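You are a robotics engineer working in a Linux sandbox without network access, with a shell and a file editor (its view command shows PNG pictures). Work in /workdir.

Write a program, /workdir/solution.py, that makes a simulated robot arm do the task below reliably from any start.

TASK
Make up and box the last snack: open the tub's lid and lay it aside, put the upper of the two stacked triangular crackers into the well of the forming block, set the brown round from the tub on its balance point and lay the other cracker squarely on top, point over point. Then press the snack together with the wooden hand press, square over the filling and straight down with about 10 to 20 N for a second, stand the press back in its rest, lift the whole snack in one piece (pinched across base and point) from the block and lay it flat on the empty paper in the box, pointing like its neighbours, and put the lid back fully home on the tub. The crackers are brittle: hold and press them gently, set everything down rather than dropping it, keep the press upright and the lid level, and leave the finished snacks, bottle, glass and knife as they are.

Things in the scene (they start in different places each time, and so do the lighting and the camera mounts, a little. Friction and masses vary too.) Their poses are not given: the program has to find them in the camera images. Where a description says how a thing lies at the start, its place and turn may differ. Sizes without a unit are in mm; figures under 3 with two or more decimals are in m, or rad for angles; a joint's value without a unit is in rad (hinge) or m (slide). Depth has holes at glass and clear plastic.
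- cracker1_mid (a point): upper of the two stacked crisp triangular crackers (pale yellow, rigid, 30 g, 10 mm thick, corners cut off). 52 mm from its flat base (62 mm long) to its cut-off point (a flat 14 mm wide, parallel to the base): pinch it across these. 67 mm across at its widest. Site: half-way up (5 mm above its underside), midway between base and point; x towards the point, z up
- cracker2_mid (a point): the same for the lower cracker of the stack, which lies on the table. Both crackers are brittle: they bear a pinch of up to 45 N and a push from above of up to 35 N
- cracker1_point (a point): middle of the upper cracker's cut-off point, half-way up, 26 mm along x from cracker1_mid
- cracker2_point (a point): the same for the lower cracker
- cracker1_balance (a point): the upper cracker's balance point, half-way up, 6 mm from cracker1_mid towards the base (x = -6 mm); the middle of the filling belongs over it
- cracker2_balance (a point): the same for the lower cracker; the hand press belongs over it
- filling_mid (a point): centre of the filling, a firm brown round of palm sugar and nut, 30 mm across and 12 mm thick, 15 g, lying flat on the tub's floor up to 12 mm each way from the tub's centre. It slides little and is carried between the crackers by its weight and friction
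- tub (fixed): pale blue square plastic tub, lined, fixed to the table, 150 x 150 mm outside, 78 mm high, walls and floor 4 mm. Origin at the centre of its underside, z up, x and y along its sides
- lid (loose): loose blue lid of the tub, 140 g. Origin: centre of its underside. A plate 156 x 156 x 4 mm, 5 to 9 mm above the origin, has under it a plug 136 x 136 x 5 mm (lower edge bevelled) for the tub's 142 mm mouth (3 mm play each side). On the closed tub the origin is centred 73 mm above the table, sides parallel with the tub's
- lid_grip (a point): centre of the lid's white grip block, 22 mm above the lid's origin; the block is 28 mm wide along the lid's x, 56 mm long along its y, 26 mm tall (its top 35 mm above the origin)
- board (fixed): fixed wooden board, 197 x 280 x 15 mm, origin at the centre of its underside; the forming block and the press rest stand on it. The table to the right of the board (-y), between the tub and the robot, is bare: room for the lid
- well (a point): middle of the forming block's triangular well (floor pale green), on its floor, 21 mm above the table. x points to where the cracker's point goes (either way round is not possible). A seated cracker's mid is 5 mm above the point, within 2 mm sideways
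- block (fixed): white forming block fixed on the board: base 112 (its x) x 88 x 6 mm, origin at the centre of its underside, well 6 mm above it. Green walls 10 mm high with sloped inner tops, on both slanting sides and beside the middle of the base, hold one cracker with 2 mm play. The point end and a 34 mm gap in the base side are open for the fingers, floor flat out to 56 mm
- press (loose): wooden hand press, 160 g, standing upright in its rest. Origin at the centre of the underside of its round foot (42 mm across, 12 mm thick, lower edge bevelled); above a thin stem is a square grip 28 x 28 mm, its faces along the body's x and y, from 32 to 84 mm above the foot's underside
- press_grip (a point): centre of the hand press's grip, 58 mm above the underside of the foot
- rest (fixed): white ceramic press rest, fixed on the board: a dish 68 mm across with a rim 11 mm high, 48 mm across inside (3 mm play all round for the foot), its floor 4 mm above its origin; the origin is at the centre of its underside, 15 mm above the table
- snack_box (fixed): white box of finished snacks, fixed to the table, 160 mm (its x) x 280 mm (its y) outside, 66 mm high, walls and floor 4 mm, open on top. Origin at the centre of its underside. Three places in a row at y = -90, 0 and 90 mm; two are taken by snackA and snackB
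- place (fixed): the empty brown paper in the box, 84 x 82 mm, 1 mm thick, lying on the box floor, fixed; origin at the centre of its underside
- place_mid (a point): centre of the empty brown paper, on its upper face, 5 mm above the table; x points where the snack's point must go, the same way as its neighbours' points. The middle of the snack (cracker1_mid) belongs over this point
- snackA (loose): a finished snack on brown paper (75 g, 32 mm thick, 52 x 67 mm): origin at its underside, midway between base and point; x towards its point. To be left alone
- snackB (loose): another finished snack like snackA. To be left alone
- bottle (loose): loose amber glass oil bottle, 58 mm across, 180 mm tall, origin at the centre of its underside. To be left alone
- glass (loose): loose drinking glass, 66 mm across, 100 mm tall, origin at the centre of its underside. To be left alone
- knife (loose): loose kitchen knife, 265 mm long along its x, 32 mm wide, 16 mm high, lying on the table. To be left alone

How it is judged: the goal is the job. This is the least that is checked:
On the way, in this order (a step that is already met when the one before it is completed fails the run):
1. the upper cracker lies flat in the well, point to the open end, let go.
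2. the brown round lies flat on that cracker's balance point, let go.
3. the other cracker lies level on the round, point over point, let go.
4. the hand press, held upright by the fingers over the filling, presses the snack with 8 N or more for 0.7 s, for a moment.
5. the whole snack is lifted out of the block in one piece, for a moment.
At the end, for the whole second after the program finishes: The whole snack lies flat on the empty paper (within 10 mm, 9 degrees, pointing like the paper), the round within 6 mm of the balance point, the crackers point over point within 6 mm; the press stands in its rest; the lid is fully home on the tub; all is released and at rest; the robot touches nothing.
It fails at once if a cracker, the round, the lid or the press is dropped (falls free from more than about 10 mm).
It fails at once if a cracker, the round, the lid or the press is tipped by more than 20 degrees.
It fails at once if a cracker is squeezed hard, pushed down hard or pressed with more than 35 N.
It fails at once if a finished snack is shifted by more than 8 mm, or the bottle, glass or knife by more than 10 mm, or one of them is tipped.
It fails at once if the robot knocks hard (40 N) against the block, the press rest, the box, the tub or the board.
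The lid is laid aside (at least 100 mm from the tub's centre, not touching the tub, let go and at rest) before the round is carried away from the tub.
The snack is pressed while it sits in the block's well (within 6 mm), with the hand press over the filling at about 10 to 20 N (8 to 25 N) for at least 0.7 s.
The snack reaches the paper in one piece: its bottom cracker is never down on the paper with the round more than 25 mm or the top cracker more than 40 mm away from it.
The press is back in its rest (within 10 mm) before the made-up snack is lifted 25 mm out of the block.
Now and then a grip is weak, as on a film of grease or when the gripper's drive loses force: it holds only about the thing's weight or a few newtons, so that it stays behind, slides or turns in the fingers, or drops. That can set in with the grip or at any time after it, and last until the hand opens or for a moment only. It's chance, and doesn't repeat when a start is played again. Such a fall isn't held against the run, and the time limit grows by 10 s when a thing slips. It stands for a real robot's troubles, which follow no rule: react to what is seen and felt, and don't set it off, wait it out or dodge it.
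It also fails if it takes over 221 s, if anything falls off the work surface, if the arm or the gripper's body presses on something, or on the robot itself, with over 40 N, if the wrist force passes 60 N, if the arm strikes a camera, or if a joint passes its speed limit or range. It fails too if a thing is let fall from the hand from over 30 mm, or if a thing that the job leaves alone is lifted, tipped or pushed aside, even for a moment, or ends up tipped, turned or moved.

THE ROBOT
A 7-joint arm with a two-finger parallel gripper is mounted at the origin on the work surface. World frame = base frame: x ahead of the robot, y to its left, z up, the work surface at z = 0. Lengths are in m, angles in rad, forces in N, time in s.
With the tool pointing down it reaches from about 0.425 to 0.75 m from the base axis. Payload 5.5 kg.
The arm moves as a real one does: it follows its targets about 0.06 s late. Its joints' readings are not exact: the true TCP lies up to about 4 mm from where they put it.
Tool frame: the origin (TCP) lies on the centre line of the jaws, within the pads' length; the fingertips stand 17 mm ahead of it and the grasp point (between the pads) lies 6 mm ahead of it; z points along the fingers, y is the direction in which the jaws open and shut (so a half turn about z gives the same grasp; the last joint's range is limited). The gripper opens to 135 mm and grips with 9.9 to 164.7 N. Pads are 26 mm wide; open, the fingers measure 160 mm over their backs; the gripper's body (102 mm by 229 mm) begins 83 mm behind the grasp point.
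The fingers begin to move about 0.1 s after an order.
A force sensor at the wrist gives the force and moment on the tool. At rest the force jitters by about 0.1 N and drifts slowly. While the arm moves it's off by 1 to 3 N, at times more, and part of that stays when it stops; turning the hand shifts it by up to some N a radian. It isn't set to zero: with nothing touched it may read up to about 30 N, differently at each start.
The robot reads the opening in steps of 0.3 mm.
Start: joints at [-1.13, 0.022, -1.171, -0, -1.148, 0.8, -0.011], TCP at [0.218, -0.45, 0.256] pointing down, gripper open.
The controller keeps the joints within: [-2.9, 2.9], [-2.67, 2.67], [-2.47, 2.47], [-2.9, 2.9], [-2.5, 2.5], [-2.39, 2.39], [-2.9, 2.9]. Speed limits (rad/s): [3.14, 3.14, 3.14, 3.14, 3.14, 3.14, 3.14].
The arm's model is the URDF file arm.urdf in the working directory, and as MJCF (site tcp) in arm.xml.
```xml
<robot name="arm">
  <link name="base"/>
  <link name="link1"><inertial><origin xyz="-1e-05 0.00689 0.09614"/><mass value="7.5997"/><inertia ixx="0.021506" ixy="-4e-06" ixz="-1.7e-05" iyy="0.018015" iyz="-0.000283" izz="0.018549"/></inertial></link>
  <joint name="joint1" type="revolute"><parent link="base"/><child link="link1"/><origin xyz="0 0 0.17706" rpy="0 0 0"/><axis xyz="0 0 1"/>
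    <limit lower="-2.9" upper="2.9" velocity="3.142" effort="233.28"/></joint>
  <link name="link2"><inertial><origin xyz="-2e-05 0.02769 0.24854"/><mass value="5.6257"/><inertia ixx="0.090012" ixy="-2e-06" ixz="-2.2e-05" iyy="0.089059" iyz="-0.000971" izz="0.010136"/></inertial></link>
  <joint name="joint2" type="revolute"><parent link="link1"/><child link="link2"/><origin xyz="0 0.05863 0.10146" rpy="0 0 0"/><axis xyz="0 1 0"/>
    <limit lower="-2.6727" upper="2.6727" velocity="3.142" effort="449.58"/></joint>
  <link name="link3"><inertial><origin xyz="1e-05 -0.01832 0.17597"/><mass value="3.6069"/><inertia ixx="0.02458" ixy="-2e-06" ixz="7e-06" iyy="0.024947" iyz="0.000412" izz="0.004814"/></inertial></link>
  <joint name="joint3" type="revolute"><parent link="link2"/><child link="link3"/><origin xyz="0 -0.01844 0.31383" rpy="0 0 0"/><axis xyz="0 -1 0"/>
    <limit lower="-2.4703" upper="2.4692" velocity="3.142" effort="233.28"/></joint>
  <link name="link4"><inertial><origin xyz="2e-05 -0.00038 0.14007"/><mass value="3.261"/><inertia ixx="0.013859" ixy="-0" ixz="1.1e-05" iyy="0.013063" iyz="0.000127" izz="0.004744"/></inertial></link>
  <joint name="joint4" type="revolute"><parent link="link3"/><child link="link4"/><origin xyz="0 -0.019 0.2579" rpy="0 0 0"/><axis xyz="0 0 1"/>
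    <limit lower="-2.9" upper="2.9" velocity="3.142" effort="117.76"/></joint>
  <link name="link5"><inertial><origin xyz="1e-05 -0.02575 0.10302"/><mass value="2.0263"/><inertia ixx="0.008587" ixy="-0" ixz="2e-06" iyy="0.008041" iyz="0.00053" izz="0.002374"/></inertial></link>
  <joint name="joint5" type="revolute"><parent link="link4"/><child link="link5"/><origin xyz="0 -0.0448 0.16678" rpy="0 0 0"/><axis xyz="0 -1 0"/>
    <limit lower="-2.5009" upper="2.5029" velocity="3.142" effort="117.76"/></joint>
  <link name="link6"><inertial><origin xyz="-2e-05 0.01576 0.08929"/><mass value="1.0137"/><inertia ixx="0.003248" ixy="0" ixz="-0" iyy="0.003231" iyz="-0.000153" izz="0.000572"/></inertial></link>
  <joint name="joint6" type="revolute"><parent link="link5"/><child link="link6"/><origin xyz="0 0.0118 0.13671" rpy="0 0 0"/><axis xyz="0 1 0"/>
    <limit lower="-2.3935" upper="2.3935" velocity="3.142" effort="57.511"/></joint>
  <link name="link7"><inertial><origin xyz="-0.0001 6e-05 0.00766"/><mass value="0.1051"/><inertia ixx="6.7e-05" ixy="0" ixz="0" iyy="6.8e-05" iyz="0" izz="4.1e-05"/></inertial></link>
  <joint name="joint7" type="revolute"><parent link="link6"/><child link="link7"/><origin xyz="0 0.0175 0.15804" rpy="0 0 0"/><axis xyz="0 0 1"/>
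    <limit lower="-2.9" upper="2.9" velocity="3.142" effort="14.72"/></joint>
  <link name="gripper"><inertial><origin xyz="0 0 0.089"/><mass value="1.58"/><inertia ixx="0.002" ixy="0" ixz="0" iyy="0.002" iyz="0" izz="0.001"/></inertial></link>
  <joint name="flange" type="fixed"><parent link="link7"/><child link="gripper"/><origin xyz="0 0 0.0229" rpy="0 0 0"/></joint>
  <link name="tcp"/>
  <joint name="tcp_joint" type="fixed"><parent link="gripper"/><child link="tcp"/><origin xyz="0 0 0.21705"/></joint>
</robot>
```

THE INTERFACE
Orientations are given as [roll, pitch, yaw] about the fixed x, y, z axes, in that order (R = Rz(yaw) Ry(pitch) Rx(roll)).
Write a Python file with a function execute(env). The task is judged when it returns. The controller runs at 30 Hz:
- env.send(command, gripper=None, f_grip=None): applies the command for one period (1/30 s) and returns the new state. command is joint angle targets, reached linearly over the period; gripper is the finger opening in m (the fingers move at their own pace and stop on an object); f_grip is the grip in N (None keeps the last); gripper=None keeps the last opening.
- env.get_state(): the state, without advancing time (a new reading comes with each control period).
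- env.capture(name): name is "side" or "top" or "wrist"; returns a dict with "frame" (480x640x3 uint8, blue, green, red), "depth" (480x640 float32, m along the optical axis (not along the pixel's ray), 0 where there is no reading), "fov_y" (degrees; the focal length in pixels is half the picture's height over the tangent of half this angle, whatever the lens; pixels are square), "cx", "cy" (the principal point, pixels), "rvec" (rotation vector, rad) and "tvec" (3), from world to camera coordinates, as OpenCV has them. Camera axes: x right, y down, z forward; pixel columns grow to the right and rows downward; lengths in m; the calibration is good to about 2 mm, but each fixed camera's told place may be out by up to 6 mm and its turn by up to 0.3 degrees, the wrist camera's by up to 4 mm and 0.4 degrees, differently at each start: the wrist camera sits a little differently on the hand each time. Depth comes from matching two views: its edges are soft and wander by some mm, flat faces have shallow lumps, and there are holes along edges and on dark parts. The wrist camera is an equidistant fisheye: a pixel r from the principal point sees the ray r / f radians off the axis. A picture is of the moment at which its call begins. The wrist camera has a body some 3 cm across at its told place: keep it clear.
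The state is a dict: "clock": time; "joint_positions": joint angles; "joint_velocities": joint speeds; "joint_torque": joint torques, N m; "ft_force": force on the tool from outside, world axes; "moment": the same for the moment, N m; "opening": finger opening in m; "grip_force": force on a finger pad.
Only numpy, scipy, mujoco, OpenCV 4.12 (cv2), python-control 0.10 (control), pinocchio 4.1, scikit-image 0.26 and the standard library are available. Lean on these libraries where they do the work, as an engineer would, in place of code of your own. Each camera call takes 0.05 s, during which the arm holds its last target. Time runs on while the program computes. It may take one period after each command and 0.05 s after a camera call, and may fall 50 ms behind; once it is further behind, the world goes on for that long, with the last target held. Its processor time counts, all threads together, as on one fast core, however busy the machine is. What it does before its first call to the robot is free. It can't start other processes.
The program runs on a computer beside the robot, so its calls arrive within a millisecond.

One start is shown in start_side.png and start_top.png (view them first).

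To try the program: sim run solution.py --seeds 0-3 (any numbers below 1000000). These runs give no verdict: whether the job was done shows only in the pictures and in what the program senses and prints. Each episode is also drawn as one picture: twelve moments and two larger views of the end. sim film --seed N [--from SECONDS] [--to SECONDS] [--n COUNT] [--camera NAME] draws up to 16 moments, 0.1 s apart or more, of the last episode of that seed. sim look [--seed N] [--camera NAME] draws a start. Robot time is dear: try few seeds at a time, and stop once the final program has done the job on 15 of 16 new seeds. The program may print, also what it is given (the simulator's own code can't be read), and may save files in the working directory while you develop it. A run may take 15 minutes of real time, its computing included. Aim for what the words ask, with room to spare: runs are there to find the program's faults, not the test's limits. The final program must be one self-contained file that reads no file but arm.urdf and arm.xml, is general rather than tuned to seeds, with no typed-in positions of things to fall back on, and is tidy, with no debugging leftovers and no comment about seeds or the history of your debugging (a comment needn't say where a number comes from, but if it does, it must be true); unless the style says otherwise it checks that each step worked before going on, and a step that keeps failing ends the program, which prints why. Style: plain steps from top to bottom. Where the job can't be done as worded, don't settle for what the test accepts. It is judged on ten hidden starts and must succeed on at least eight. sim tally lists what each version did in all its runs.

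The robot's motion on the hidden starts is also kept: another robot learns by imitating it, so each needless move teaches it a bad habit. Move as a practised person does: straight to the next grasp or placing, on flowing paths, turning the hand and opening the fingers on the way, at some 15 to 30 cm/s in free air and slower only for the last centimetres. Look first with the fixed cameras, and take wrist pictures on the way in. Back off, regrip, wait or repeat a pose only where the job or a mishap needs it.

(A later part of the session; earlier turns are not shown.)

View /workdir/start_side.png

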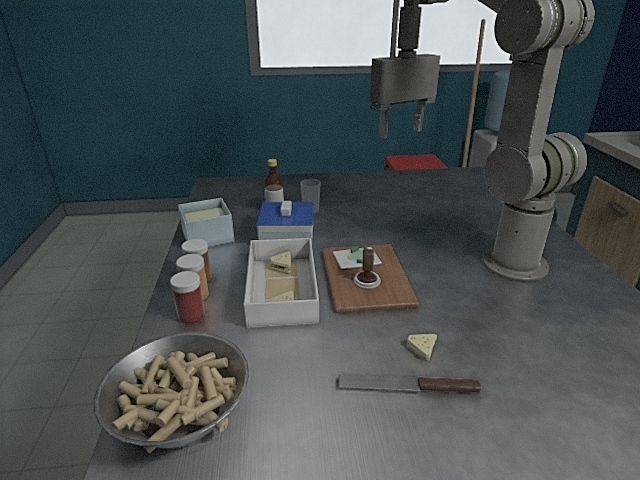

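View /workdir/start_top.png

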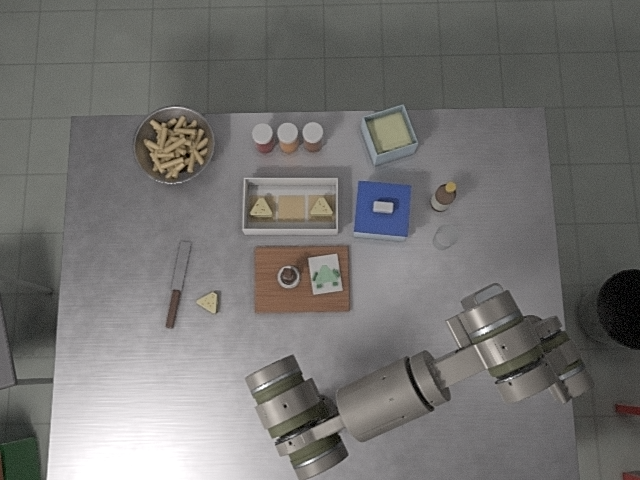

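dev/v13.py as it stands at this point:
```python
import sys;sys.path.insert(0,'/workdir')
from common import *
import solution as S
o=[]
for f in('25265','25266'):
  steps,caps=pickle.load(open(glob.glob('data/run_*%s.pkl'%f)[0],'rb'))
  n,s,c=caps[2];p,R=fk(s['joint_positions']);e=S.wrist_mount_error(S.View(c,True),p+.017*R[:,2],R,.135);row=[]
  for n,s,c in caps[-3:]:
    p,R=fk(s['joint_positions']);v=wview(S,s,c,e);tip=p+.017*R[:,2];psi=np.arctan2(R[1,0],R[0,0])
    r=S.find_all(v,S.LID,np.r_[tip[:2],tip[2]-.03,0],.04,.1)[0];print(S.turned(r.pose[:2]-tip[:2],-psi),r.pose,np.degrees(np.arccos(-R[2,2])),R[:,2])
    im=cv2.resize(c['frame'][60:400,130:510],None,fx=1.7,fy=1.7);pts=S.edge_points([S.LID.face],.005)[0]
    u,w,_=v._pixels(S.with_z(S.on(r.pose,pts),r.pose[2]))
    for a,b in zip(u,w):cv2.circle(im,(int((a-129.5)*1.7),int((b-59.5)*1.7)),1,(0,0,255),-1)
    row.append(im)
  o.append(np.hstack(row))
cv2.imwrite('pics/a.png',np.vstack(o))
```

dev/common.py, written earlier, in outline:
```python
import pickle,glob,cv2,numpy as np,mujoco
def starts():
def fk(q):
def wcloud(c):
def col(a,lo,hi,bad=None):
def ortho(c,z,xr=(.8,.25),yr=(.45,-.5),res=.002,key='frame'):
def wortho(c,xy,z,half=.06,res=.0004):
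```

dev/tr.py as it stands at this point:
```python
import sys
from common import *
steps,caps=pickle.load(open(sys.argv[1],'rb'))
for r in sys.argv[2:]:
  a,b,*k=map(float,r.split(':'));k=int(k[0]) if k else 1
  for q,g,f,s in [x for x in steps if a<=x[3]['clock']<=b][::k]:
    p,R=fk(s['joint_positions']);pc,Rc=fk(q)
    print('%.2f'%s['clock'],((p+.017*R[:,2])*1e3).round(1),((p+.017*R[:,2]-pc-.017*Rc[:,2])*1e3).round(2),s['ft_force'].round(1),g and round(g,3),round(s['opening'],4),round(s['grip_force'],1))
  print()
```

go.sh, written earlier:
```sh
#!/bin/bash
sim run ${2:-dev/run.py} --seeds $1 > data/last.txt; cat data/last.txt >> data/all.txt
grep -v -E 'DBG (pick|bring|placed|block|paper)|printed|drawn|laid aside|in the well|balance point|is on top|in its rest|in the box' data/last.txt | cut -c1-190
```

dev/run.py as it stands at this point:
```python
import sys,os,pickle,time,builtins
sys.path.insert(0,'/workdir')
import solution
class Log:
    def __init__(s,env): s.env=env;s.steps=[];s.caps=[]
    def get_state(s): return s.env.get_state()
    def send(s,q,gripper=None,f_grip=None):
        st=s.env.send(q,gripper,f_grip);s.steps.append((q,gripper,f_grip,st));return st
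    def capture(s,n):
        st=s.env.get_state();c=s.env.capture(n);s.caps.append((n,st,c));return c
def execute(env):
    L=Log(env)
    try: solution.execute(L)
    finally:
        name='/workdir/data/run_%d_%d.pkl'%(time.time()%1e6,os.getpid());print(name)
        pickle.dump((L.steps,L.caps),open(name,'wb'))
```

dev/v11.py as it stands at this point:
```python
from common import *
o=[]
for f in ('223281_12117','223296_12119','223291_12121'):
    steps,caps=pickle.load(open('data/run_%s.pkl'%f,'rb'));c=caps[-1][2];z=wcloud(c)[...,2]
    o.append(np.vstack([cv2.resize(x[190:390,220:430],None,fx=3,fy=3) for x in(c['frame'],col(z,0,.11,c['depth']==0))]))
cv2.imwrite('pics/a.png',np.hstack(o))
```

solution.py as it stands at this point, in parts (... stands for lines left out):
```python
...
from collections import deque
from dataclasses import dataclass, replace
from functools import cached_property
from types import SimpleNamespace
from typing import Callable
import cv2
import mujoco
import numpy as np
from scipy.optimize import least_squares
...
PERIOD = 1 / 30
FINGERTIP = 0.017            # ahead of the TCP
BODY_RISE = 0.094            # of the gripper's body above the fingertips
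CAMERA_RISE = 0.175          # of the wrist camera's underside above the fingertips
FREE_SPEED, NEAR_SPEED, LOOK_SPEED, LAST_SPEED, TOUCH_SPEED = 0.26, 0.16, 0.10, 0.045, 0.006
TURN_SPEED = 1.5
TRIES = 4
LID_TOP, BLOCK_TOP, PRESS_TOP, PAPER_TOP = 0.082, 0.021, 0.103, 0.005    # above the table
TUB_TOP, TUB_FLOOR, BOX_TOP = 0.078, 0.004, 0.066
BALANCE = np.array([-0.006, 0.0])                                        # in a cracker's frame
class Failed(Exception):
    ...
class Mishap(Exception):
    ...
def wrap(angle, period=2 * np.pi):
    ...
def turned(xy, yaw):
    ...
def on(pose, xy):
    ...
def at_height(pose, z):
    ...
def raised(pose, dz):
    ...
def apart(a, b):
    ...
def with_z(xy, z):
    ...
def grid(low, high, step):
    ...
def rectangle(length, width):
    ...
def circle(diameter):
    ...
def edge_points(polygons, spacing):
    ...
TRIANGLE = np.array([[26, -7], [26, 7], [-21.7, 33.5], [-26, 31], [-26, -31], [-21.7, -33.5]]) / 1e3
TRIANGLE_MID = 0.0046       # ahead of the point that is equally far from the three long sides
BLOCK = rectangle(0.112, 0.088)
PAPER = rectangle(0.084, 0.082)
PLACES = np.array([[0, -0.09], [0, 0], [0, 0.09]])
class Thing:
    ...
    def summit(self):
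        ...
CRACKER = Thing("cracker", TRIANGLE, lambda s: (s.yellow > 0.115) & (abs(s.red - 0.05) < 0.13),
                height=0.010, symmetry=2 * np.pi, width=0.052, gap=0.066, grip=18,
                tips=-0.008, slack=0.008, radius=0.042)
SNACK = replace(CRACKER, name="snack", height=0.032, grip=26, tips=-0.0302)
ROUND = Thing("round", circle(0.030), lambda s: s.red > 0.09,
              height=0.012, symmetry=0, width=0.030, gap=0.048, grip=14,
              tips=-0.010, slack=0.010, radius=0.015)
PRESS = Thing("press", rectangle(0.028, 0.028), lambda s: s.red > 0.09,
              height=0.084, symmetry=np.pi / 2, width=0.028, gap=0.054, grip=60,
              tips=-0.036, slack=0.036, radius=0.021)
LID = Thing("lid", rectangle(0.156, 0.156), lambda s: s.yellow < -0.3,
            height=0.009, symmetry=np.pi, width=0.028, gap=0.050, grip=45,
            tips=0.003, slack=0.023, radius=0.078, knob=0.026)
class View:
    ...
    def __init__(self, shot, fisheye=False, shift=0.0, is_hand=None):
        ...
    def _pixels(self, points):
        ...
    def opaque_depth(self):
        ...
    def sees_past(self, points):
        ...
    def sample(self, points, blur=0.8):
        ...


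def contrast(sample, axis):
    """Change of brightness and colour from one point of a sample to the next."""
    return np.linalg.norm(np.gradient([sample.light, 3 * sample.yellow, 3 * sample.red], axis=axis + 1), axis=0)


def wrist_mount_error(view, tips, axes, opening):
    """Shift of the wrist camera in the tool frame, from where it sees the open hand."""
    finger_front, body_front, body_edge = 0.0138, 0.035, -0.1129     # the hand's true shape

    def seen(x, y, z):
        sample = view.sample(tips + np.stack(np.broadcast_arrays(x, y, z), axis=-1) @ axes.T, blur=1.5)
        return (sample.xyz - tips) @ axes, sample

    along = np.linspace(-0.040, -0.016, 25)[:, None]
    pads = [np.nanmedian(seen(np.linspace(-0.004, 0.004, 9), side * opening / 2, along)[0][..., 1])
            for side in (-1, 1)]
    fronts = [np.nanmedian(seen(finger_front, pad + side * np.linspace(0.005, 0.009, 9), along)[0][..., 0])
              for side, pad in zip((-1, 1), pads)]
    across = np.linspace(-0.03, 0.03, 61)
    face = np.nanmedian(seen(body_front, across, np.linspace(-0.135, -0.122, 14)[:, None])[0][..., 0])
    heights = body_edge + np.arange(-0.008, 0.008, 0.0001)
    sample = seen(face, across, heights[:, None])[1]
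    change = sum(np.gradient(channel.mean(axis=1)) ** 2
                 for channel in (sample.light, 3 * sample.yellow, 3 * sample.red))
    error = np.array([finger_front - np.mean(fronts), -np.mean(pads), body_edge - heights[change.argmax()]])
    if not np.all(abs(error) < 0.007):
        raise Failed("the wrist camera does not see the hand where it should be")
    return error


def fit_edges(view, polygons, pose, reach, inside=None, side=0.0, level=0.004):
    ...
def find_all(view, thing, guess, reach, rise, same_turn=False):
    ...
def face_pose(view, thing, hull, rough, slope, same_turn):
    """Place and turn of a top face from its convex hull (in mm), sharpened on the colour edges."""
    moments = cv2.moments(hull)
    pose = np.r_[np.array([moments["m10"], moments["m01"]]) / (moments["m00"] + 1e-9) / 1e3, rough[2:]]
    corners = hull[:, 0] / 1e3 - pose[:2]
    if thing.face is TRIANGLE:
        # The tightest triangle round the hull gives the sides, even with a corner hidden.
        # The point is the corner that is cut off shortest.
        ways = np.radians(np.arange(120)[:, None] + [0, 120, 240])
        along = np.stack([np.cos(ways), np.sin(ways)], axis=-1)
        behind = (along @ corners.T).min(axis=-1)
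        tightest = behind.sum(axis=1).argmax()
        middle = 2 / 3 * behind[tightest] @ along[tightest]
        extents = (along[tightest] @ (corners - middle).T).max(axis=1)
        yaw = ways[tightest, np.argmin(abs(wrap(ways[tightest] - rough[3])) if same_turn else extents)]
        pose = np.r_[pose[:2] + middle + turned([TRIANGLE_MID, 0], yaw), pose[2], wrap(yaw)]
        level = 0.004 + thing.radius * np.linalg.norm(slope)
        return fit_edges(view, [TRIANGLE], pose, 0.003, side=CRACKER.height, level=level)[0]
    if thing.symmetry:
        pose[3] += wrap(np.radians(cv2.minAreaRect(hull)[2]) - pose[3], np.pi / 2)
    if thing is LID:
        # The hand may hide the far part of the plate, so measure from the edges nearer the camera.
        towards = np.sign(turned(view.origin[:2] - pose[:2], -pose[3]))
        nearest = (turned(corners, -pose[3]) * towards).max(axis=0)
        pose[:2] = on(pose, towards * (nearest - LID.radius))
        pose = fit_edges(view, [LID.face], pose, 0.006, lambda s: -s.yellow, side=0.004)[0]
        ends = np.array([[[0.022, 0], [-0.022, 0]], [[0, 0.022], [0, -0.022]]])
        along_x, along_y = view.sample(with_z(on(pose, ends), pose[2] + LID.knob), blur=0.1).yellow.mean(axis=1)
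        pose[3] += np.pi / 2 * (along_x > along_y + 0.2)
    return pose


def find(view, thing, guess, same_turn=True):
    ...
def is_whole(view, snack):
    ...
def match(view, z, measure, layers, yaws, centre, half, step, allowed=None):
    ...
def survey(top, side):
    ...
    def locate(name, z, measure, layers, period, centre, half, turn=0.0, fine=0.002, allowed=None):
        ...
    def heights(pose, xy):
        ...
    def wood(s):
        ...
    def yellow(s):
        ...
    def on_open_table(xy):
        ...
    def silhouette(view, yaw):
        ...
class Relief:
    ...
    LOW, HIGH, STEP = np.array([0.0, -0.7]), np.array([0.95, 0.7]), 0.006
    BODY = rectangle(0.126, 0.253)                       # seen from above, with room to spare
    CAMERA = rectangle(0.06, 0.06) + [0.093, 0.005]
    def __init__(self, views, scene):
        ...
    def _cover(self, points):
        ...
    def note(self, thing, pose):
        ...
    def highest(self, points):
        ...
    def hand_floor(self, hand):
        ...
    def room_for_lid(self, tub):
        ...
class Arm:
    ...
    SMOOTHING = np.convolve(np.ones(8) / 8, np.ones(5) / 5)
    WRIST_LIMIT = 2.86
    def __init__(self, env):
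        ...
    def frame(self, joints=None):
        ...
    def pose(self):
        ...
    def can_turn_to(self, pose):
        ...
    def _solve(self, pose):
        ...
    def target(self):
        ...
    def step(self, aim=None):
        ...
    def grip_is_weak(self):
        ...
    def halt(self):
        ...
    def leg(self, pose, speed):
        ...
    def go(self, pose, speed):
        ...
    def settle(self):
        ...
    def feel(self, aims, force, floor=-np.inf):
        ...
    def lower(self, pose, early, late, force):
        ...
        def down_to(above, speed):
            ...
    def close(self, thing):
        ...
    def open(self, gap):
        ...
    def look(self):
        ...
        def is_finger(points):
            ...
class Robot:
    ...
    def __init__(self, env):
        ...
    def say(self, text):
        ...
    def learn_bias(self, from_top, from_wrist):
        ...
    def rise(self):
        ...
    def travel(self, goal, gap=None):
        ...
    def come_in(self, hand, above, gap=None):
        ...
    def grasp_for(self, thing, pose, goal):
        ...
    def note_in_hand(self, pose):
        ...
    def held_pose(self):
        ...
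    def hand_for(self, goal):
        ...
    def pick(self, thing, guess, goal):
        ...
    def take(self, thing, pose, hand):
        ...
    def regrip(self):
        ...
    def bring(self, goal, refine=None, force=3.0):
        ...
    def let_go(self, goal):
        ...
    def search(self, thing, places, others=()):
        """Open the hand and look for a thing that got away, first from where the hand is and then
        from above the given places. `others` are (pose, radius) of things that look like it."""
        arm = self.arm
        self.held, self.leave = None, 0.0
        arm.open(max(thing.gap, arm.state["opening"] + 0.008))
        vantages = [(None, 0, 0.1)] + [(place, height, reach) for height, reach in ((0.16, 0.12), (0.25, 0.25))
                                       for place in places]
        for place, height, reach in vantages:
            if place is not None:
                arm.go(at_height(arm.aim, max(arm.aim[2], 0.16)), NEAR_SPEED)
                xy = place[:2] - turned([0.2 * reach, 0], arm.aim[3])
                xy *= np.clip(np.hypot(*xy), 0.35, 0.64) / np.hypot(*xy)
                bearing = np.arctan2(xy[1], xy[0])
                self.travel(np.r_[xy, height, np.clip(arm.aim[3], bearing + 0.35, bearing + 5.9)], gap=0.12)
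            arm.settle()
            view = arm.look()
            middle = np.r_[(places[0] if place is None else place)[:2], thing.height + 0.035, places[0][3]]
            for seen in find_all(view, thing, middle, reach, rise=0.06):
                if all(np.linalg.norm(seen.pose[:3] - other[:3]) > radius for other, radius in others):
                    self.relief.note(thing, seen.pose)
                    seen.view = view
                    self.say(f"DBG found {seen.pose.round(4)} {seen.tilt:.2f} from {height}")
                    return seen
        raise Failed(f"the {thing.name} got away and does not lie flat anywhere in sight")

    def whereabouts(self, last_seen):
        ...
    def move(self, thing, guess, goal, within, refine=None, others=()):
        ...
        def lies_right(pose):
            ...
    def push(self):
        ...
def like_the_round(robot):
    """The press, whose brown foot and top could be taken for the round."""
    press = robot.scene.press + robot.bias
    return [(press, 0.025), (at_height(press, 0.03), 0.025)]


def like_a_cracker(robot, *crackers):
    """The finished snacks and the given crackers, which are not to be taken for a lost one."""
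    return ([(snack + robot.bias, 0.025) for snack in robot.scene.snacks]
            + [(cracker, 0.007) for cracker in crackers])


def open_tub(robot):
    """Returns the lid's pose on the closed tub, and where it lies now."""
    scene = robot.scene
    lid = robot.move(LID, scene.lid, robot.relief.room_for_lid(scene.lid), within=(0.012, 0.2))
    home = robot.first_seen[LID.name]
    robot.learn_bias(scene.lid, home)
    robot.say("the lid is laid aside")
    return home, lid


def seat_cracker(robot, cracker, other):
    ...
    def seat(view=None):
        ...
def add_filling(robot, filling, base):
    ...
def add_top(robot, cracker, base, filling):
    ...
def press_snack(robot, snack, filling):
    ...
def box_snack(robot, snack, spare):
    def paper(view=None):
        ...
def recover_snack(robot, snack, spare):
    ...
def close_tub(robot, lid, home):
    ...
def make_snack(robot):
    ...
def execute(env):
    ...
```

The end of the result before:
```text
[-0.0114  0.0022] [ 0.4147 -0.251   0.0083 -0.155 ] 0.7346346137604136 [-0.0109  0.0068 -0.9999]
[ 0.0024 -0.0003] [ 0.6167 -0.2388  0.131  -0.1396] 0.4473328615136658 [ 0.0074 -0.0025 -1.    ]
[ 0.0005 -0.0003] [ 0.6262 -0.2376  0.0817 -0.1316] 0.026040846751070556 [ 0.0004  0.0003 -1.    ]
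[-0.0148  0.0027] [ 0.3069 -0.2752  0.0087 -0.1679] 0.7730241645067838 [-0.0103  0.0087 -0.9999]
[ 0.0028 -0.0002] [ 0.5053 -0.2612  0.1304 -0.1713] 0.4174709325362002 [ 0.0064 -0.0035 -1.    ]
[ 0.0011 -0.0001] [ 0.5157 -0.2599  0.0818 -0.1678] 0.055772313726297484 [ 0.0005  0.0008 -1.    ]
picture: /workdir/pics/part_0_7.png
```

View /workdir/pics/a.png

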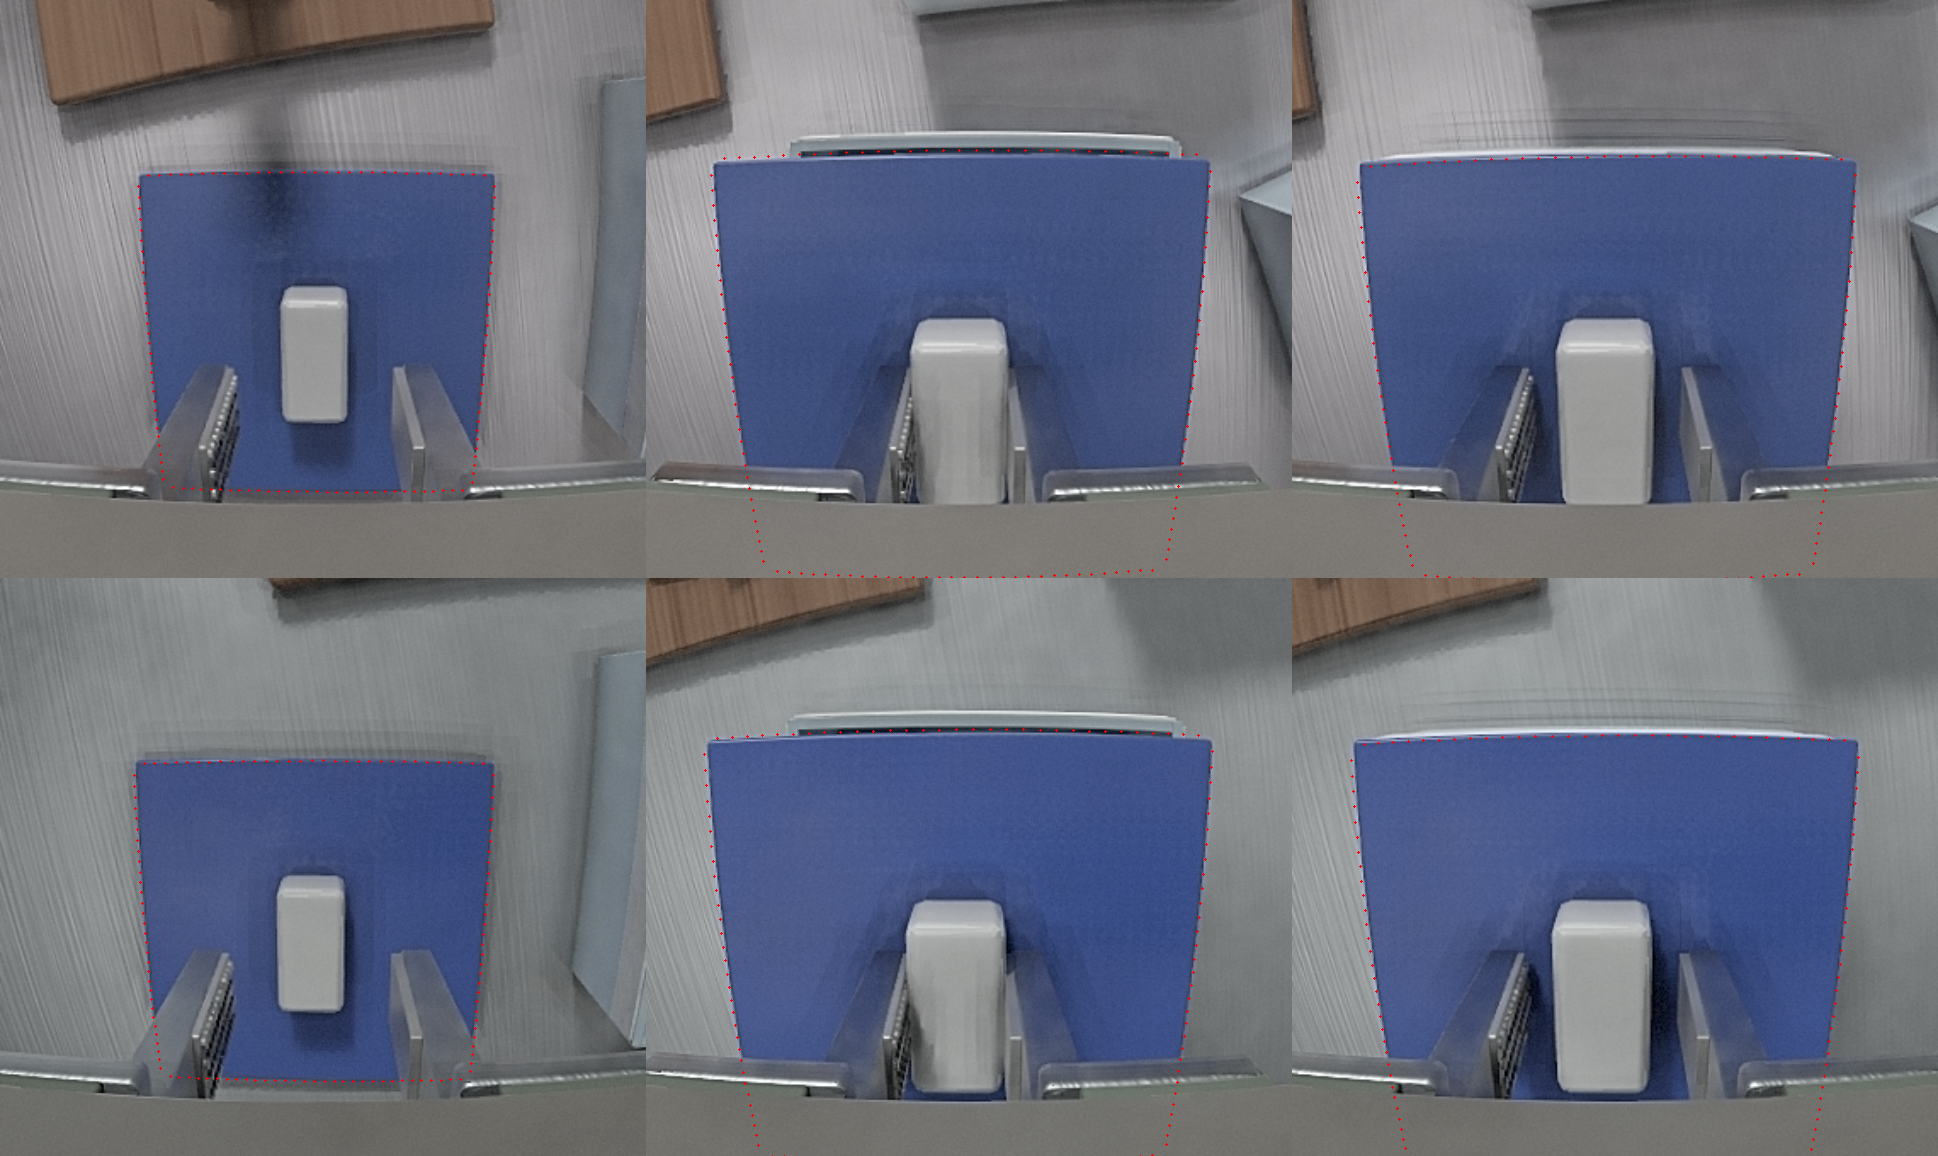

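```bash
cd /workdir; python - <<'E'
exec(open('dev/ed.py').read())
rep("fit_edges(view, [LID.face], pose, 0.006, lambda s: -s.yellow, side=0.004)[0]","fit_edges(view, [LID.face], pose, 0.006, bright_blue, side=0.004)[0]")
rep("def wrist_mount_error",'''def bright_blue(sample):
    """High on the lid, and low in the tub, whose shadows are just as blue but dark."""
    return np.exp(sample.light) * np.expm1(-sample.yellow) / 80


def wrist_mount_error''')
rep("if all(np.linalg.norm(seen.pose[:3] - other[:3]) > radius for other, radius in others):","if all(apart(seen.pose, other) > 0.02 or abs(seen.pose[2] - other[2]) > 0.005 for other in others):")
rep("`others` are (pose, radius) of things","`others` are the poses of things")
rep("return [(press, 0.025), (at_height(press, 0.03), 0.025)]","return [press, raised(press, 0.012 - PRESS.height)]")
span("    return ([(snack + robot.bias","\n\n\ndef open_tub","    return [snack + robot.bias for snack in robot.scene.snacks] + list(crackers)")
save()
E
python dev/v13.py
cat > dev/mkinj.py <<'E'
import sys
src=open('/workdir/dev/run.py').read()
for name,plan in dict(A={18:[(0.5,2.0)],14:[(0.6,2.2)]},B={26:[(0.45,1.9)]},C={60:[(0.6,1.9)]},D={45:[(0.5,1.9)]}).items():
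    open('/workdir/dev/inj%s.py'%name,'w').write(src.replace('''        st=s.env.send(q,gripper,f_grip)''','''        import random
        now=s.env.get_state();t=now['clock'];held=gripper is not None and f_grip and gripper<now['opening']-.01 and now['grip_force']>5
        if held and s.t0 is None and s.plan.get(f_grip): s.t0=t+random.uniform(*s.plan[f_grip].pop());s.w=now['opening'];print('INJECT at',round(s.t0,2))
        if s.t0 is not None and t>s.t0:
            if t<s.t0+.2: gripper=s.w+.002
            else: s.t0=None
        st=s.env.send(q,gripper,f_grip)''').replace('s.steps=[];','s.steps=[];s.t0=None;s.plan=%r;'%plan))
E
python dev/mkinj.py; dev/go.sh 10,11 dev/injA.py; dev/go.sh 12,13,14 dev/injB.py
```

```text
[-0.0109  0.0022] [ 0.4148 -0.2505  0.0083 -0.1531] 0.7346346137604136 [-0.0109  0.0068 -0.9999]
[ 0.0011 -0.0004] [ 0.6165 -0.2401  0.131  -0.1416] 0.4473328615136658 [ 0.0074 -0.0025 -1.    ]
[ 0.001  -0.0001] [ 0.6262 -0.2371  0.0817 -0.1396] 0.026040846751070556 [ 0.0004  0.0003 -1.    ]
[-0.0141  0.0027] [ 0.307  -0.2745  0.0087 -0.1747] 0.7730241645067838 [-0.0103  0.0087 -0.9999]
[ 0.0017 -0.0003] [ 0.5052 -0.2622  0.1304 -0.1748] 0.4174709325362002 [ 0.0064 -0.0035 -1.    ]
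[ 0.0016 -0.0002] [ 0.5159 -0.2593  0.0818 -0.1729] 0.055772313726297484 [ 0.0005  0.0008 -1.    ]
seed 10: ran (32.15 s, 0.3 s of it while the program computed)
  peaks (forces smoothed over 0.04 s; joint_speed as a share of its limit): {'wrist_N': 48.35, 'joint_speed': 0.28}
    INJECT at 12.84
     13.3 s  the cracker: it slipped out of the fingers
     14.0 s  DBG found [ 0.4277  0.058   0.0364 -0.0996] 0.21 from 0
     14.0 s  the cracker has to be taken again
     15.8 s  the cracker: the fingers closed to 48 mm
     17.8 s  DBG found [ 0.4343  0.0565  0.0312 -0.1219] 0.01 from 0.16
    INJECT at 21.76
     22.2 s  the round: it slipped out of the fingers
     24.8 s  DBG found [ 0.6329 -0.0071  0.004   0.1875] 0.02 from 0.25
     24.8 s  the round has to be taken again
     26.3 s  the round: it is not where it was expected
     28.2 s  DBG found [ 0.6342 -0.0053  0.0049  0.1875] 0.02 from 0.16
     28.2 s  the round has to be taken again
     28.9 s  the round: it is not where it was expected
     29.5 s  DBG found [ 0.6355 -0.0027  0.005   0.1875] 0.01 from 0
     29.5 s  the round has to be taken again
     30.2 s  the round: it is not where it was expected
     30.8 s  DBG found [ 0.6352 -0.0033  0.0051  0.1875] 0.01 from 0
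     30.8 s  the round has to be taken again
    Stopped: the round could not be put in its place in 4 tries.
    /workdir/data/run_224014_2315.pkl
seed 11: stopped at 24.23 s: the force at the wrist passed 60 N (24.23 s, 0.29 s of it while the program computed)
  peaks (forces smoothed over 0.04 s; joint_speed as a share of its limit): {'wrist_N': 61.91, 'joint_speed': 0.27}
    INJECT at 11.08
     11.5 s  the cracker: it slipped out of the fingers
     12.2 s  DBG found [0.4313 0.2261 0.0203 0.2861] 0.01 from 0
     12.2 s  the cracker has to be taken again
    INJECT at 21.3
     21.7 s  the round: it slipped out of the fingers
     23.4 s  DBG found [ 0.4779 -0.163   0.0132 -0.0083] 0.01 from 0.16
     23.4 s  the round has to be taken again
    /workdir/data/run_224010_2316.pkl
2 run
seed 12: ran (51.43 s, 0.38 s of it while the program computed)
  peaks (forces smoothed over 0.04 s; joint_speed as a share of its limit): {'wrist_N': 15.02, 'joint_speed': 0.29}
     33.8 s  pressed with 15 N
    INJECT at 41.38
     41.8 s  the snack: it slipped out of the fingers
     42.5 s  DBG found [0.6783 0.0098 0.0375 0.0019] 0.00 from 0
     49.2 s  the lid is home
    /workdir/data/run_224092_5823.pkl
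seed 13: stopped at 91.04 s: the program stopped with an error, or used up its computing time (91.04 s, 0.31 s of it while the program computed)
  peaks (forces smoothed over 0.04 s; joint_speed as a share of its limit): {'wrist_N': 16.64, 'joint_speed': 0.47}
    Traceback (most recent call last):
      File "/workdir/dev/injB.py", line 22, in execute
        pickle.dump((L.steps,L.caps),open(name,'wb'))
        ~~~~~~~~~~~^^^^^^^^^^^^^^^^^^^^^^^^^^^^^^^^^^
    OSError: [Errno 27] File too large
     30.0 s  the grip on the press is weak
     36.1 s  pressed with 17 N
    INJECT at 42.99
     43.4 s  the snack: it slipped out of the fingers
     44.1 s  DBG found [ 0.5611  0.1502  0.0093 -1.9386] 0.02 from 0
     44.1 s  the snack came apart
     50.5 s  DBG found [ 0.49    0.1047  0.0317 -0.1483] 0.00 from 0
     56.1 s  DBG found [ 0.4338  0.0852  0.0429 -0.0798] 0.01 from 0
     72.9 s  pressed with 12 N
     90.1 s  the lid is home
    /workdir/data/run_224152_5826.pkl
seed 14: stopped at 60.28 s: the program stopped with an error, or used up its computing time (60.28 s, 0.35 s of it while the program computed)
  peaks (forces smoothed over 0.04 s; joint_speed as a share of its limit): {'wrist_N': 16.0, 'joint_speed': 0.57}
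    Traceback (most recent call last):
      File "/workdir/dev/injB.py", line 22, in execute
        pickle.dump((L.steps,L.caps),open(name,'wb'))
        ~~~~~~~~~~~^^^^^^^^^^^^^^^^^^^^^^^^^^^^^^^^^^
    OSError: [Errno 27] File too large
      4.0 s  the grip on the lid is weak
     38.1 s  pressed with 17 N
    INJECT at 45.69
     46.1 s  the snack: it slipped out of the fingers
     52.6 s  DBG found [ 0.4716 -0.1304  0.0155 -1.3973] 0.01 from 0.25
     52.6 s  the snack came apart
     53.9 s  the cracker: it is not where it was expected
     56.6 s  DBG found [ 0.456  -0.1456  0.0147 -1.4467] 0.02 from 0.25
     56.6 s  the cracker has to be taken again
     57.5 s  the cracker: it is not where it was expected
    Stopped: the cracker got away and does not lie flat anywhere in sight.
    /workdir/data/run_224109_5824.pkl
3 run
```

```bash
cd /workdir; python - <<'E'
s=open('dev/run.py').read()
s=s.replace("pickle.dump((L.steps,L.caps),open(name,'wb'))","import cv2,numpy as np\n        for n,st,c in L.caps: c['frame']=cv2.imencode('.jpg',c['frame'],[1,98,cv2.IMWRITE_JPEG_SAMPLING_FACTOR,cv2.IMWRITE_JPEG_SAMPLING_FACTOR_444])[1];c['depth']=np.uint16(np.clip(c['depth'],0,3.2)*2e4)\n        pickle.dump((L.steps,L.caps),open(name,'wb'))")
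open('dev/run.py','w').write(s)
E
python dev/mkinj.py; cat >> dev/common.py <<'E'
def load(tag):
    steps,caps=pickle.load(open(glob.glob('/workdir/data/run_*%s.pkl'%tag)[0],'rb'))
    for n,s,c in caps:
        if c['depth'].dtype==np.uint16: c['depth']=np.float32(c['depth']/2e4);c['frame']=cv2.imdecode(c['frame'],1)
    return steps,caps
E
cat > dev/sheet.py <<'E'
import sys
from common import *
o=[]
for a in sys.argv[1:]:
    f,t0,t1=a.split(':');steps,caps=load(f)
    for n,s,c in caps:
        if float(t0)<=s['clock']<=float(t1): o.append(cv2.putText(np.clip(c['frame'][:400]*1.3,0,255).astype('u1'),'%s %.1f'%(f,s['clock']),(5,20),0,.7,(0,255,255),2))
o=o[:12];o+=[o[0]*0]*(-len(o)%3)
cv2.imwrite('pics/a.png',np.vstack([np.hstack(o[i:i+3]) for i in range(0,len(o),3)]))
E
python dev/sheet.py 2315:13.5:18 2315:22.3:25 2316:22:24.5; python dev/tr.py data/run_224014_2315.pkl 14.9:15.9; python dev/tr.py data/run_224010_2316.pkl 23.8:24.3; sim film --seed 14 --from 45.3 --to 58 --n 8 --camera top
```

View /workdir/pics/a.png

```text
14.90 [428.  58.  64.] [ 0.87 -0.33  6.65] [ 2.7 10.1  3.9] 0.066 0.0661 0.0
14.93 [427.7  58.1  60.3] [ 0.68 -0.25  6.31] [0.8 9.6 3.9] 0.066 0.0661 0.0
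14.97 [427.5  58.2  56.7] [ 0.52 -0.18  5.96] [2.  9.3 4.7] 0.066 0.0661 0.0
15.00 [427.3  58.3  53.2] [ 0.42 -0.12  5.61] [2.3 8.9 4. ] 0.066 0.0661 0.0
15.03 [427.2  58.3  50. ] [ 0.37 -0.06  5.26] [2.9 9.7 4. ] 0.066 0.0661 0.0
15.07 [427.2  58.4  47. ] [ 0.37 -0.01  4.92] [1.9 8.9 5.2] 0.066 0.0661 0.0
15.10 [427.2  58.5  44.3] [0.4  0.04 4.59] [3.3 9.1 4.2] 0.066 0.0661 0.0
15.13 [427.3  58.5  41.8] [0.46 0.08 4.31] [3.  8.8 4.1] 0.066 0.0661 0.0
15.17 [427.3  58.5  39.7] [0.53 0.11 4.03] [2.5 8.8 4.6] 0.066 0.0661 0.0
15.20 [427.4  58.6  37.8] [0.63 0.13 3.78] [1.9 9.7 5. ] 0.066 0.0661 0.0
15.23 [427.5  58.6  36.2] [0.73 0.15 3.54] [1.3 9.4 4.3] 0.066 0.0661 0.0
15.27 [427.6  58.6  34.9] [0.84 0.17 3.32] [1.6 9.7 4. ] 0.066 0.0661 0.0
15.30 [427.7  58.6  33.8] [0.94 0.18 3.1 ] [1.5 9.2 4. ] 0.066 0.0661 0.0
15.33 [427.8  58.6  32.9] [1.02 0.19 2.93] [1.8 9.  4.4] 0.066 0.0661 0.0
15.37 [427.9  58.6  32.2] [1.08 0.2  2.75] [2.2 8.9 4.9] 0.066 0.0661 0.0
15.40 [428.   58.6  31.6] [1.14 0.21 2.56] [1.9 9.2 4.6] 0.066 0.0661 0.0
15.43 [428.   58.6  31.2] [1.18 0.21 2.39] [2.1 9.  4.9] 0.066 0.0661 0.0
15.47 [428.   58.6  31. ] [1.22 0.22 2.24] [1.9 9.2 4.8] 0.034 0.0661 0.0
15.50 [428.   58.6  30.8] [1.23 0.22 2.13] [2.1 9.3 4.6] 0.034 0.0661 0.0
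15.53 [428.   58.7  30.6] [1.2  0.22 1.94] [2.1 9.  4.7] 0.034 0.0661 0.0
15.57 [427.9  58.6  30.4] [1.1  0.21 1.71] [2.3 8.8 5. ] 0.034 0.0638 0.0
15.60 [427.8  58.6  30.2] [0.96 0.19 1.47] [2.1 8.9 5. ] 0.034 0.0592 0.0
15.63 [427.6  58.6  29.9] [0.82 0.17 1.25] [1.4 8.7 4.7] 0.034 0.0536 0.0
15.67 [427.4  58.6  29.9] [0.56 0.19 1.23] [-15.1  11.4  38.1] 0.034 0.0494 27.9
15.70 [427.4  58.6  30. ] [0.61 0.19 1.29] [-16.5  11.6  50.6] 0.034 0.0481 34.2
15.73 [427.5  58.6  30. ] [0.64 0.19 1.3 ] [-15.8  11.3  51.7] 0.034 0.0481 34.6
15.77 [427.5  58.6  30. ] [0.66 0.18 1.3 ] [-14.7  11.   50.9] 0.034 0.0477 34.2
15.80 [427.5  58.6  30. ] [0.67 0.18 1.3 ] [-14.2  11.1  50.4] 0.066 0.0477 34.0
15.83 [427.5  58.6  30. ] [0.68 0.18 1.31] [-14.   10.9  50.3] 0.066 0.0477 33.9
15.87 [427.5  58.6  30. ] [0.68 0.19 1.3 ] [-14.2  10.9  50.3] 0.066 0.0477 33.8
15.90 [428.   58.6  30. ] [1.21 0.17 1.27] [ 3.4  6.8 20.6] 0.066 0.05 7.6

23.82 [ 471.1 -147.2  140.9] [ 0.58  3.84 14.7 ] [-5.7  5.  -1.9] 0.048 0.0814 0.0
23.86 [ 472.7 -150.   134.4] [ 0.53  3.81 15.18] [-5.6  4.5 -1.6] 0.048 0.0749 0.0
23.89 [ 474.5 -152.8  127.5] [ 0.7  3.5 15.3] [-5.2  3.2 -0.5] 0.048 0.068 0.0
23.93 [ 476.1 -155.5  120.3] [ 1.06  2.89 14.95] [-5.   3.  -2.4] 0.048 0.0615 0.0
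23.96 [ 477.6 -157.9  113.3] [ 1.49  2.17 14.36] [-3.7  2.1 -2.8] 0.048 0.0549 0.0
23.99 [ 478.8 -159.9  106.6] [ 1.93  1.4  13.62] [-4.2  2.7 -3.9] 0.048 0.0517 0.0
24.02 [ 479.8 -161.5  100.2] [ 2.37  0.65 12.81] [-3.8  2.8 -3.3] 0.048 0.0497 0.0
24.06 [ 480.5 -162.7   94.2] [ 2.78 -0.01 11.96] [-3.7  2.7 -4.6] 0.048 0.0487 0.0
24.09 [ 481.  -163.5   88.7] [ 3.12 -0.55 11.18] [-4.   3.1 -3.4] 0.048 0.0484 0.0
24.12 [ 481.3 -163.9   83.7] [ 3.36 -0.93 10.48] [-4.1  3.2 -2.9] 0.048 0.0481 0.0
24.21 [ 481.9 -164.4   77.1] [ 3.94 -1.35  7.88] [-25.4  12.6  57.4] 0.048 0.0481 30.4

picture: /workdir/pics/part_1_14.png
```

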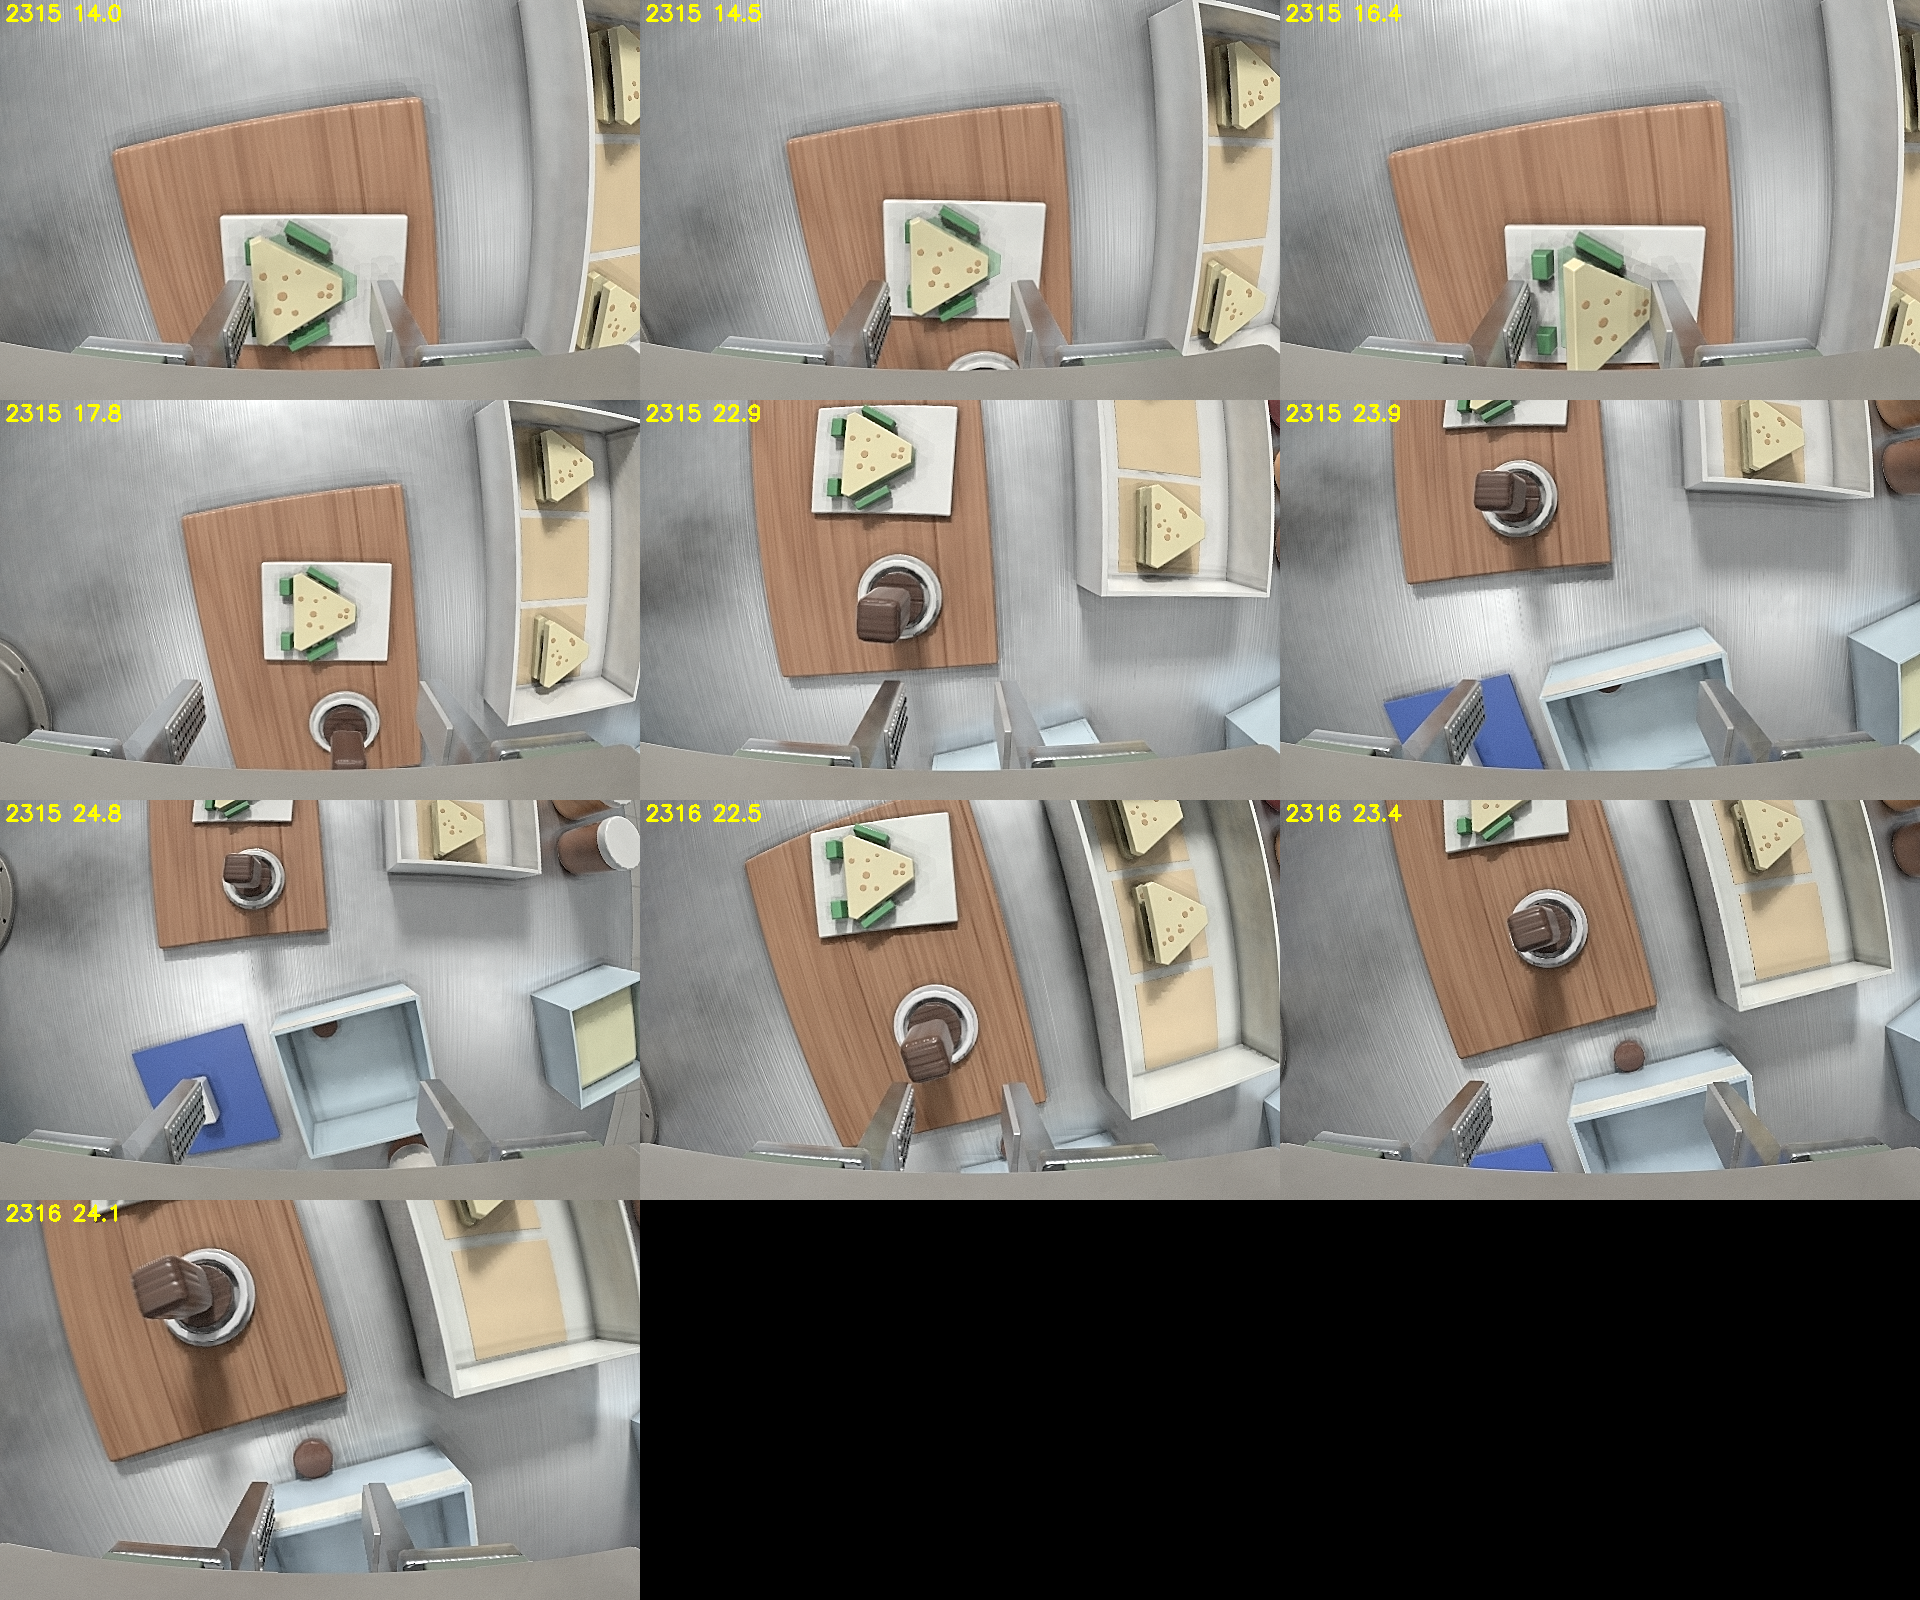

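View /workdir/pics/part_1_14.png

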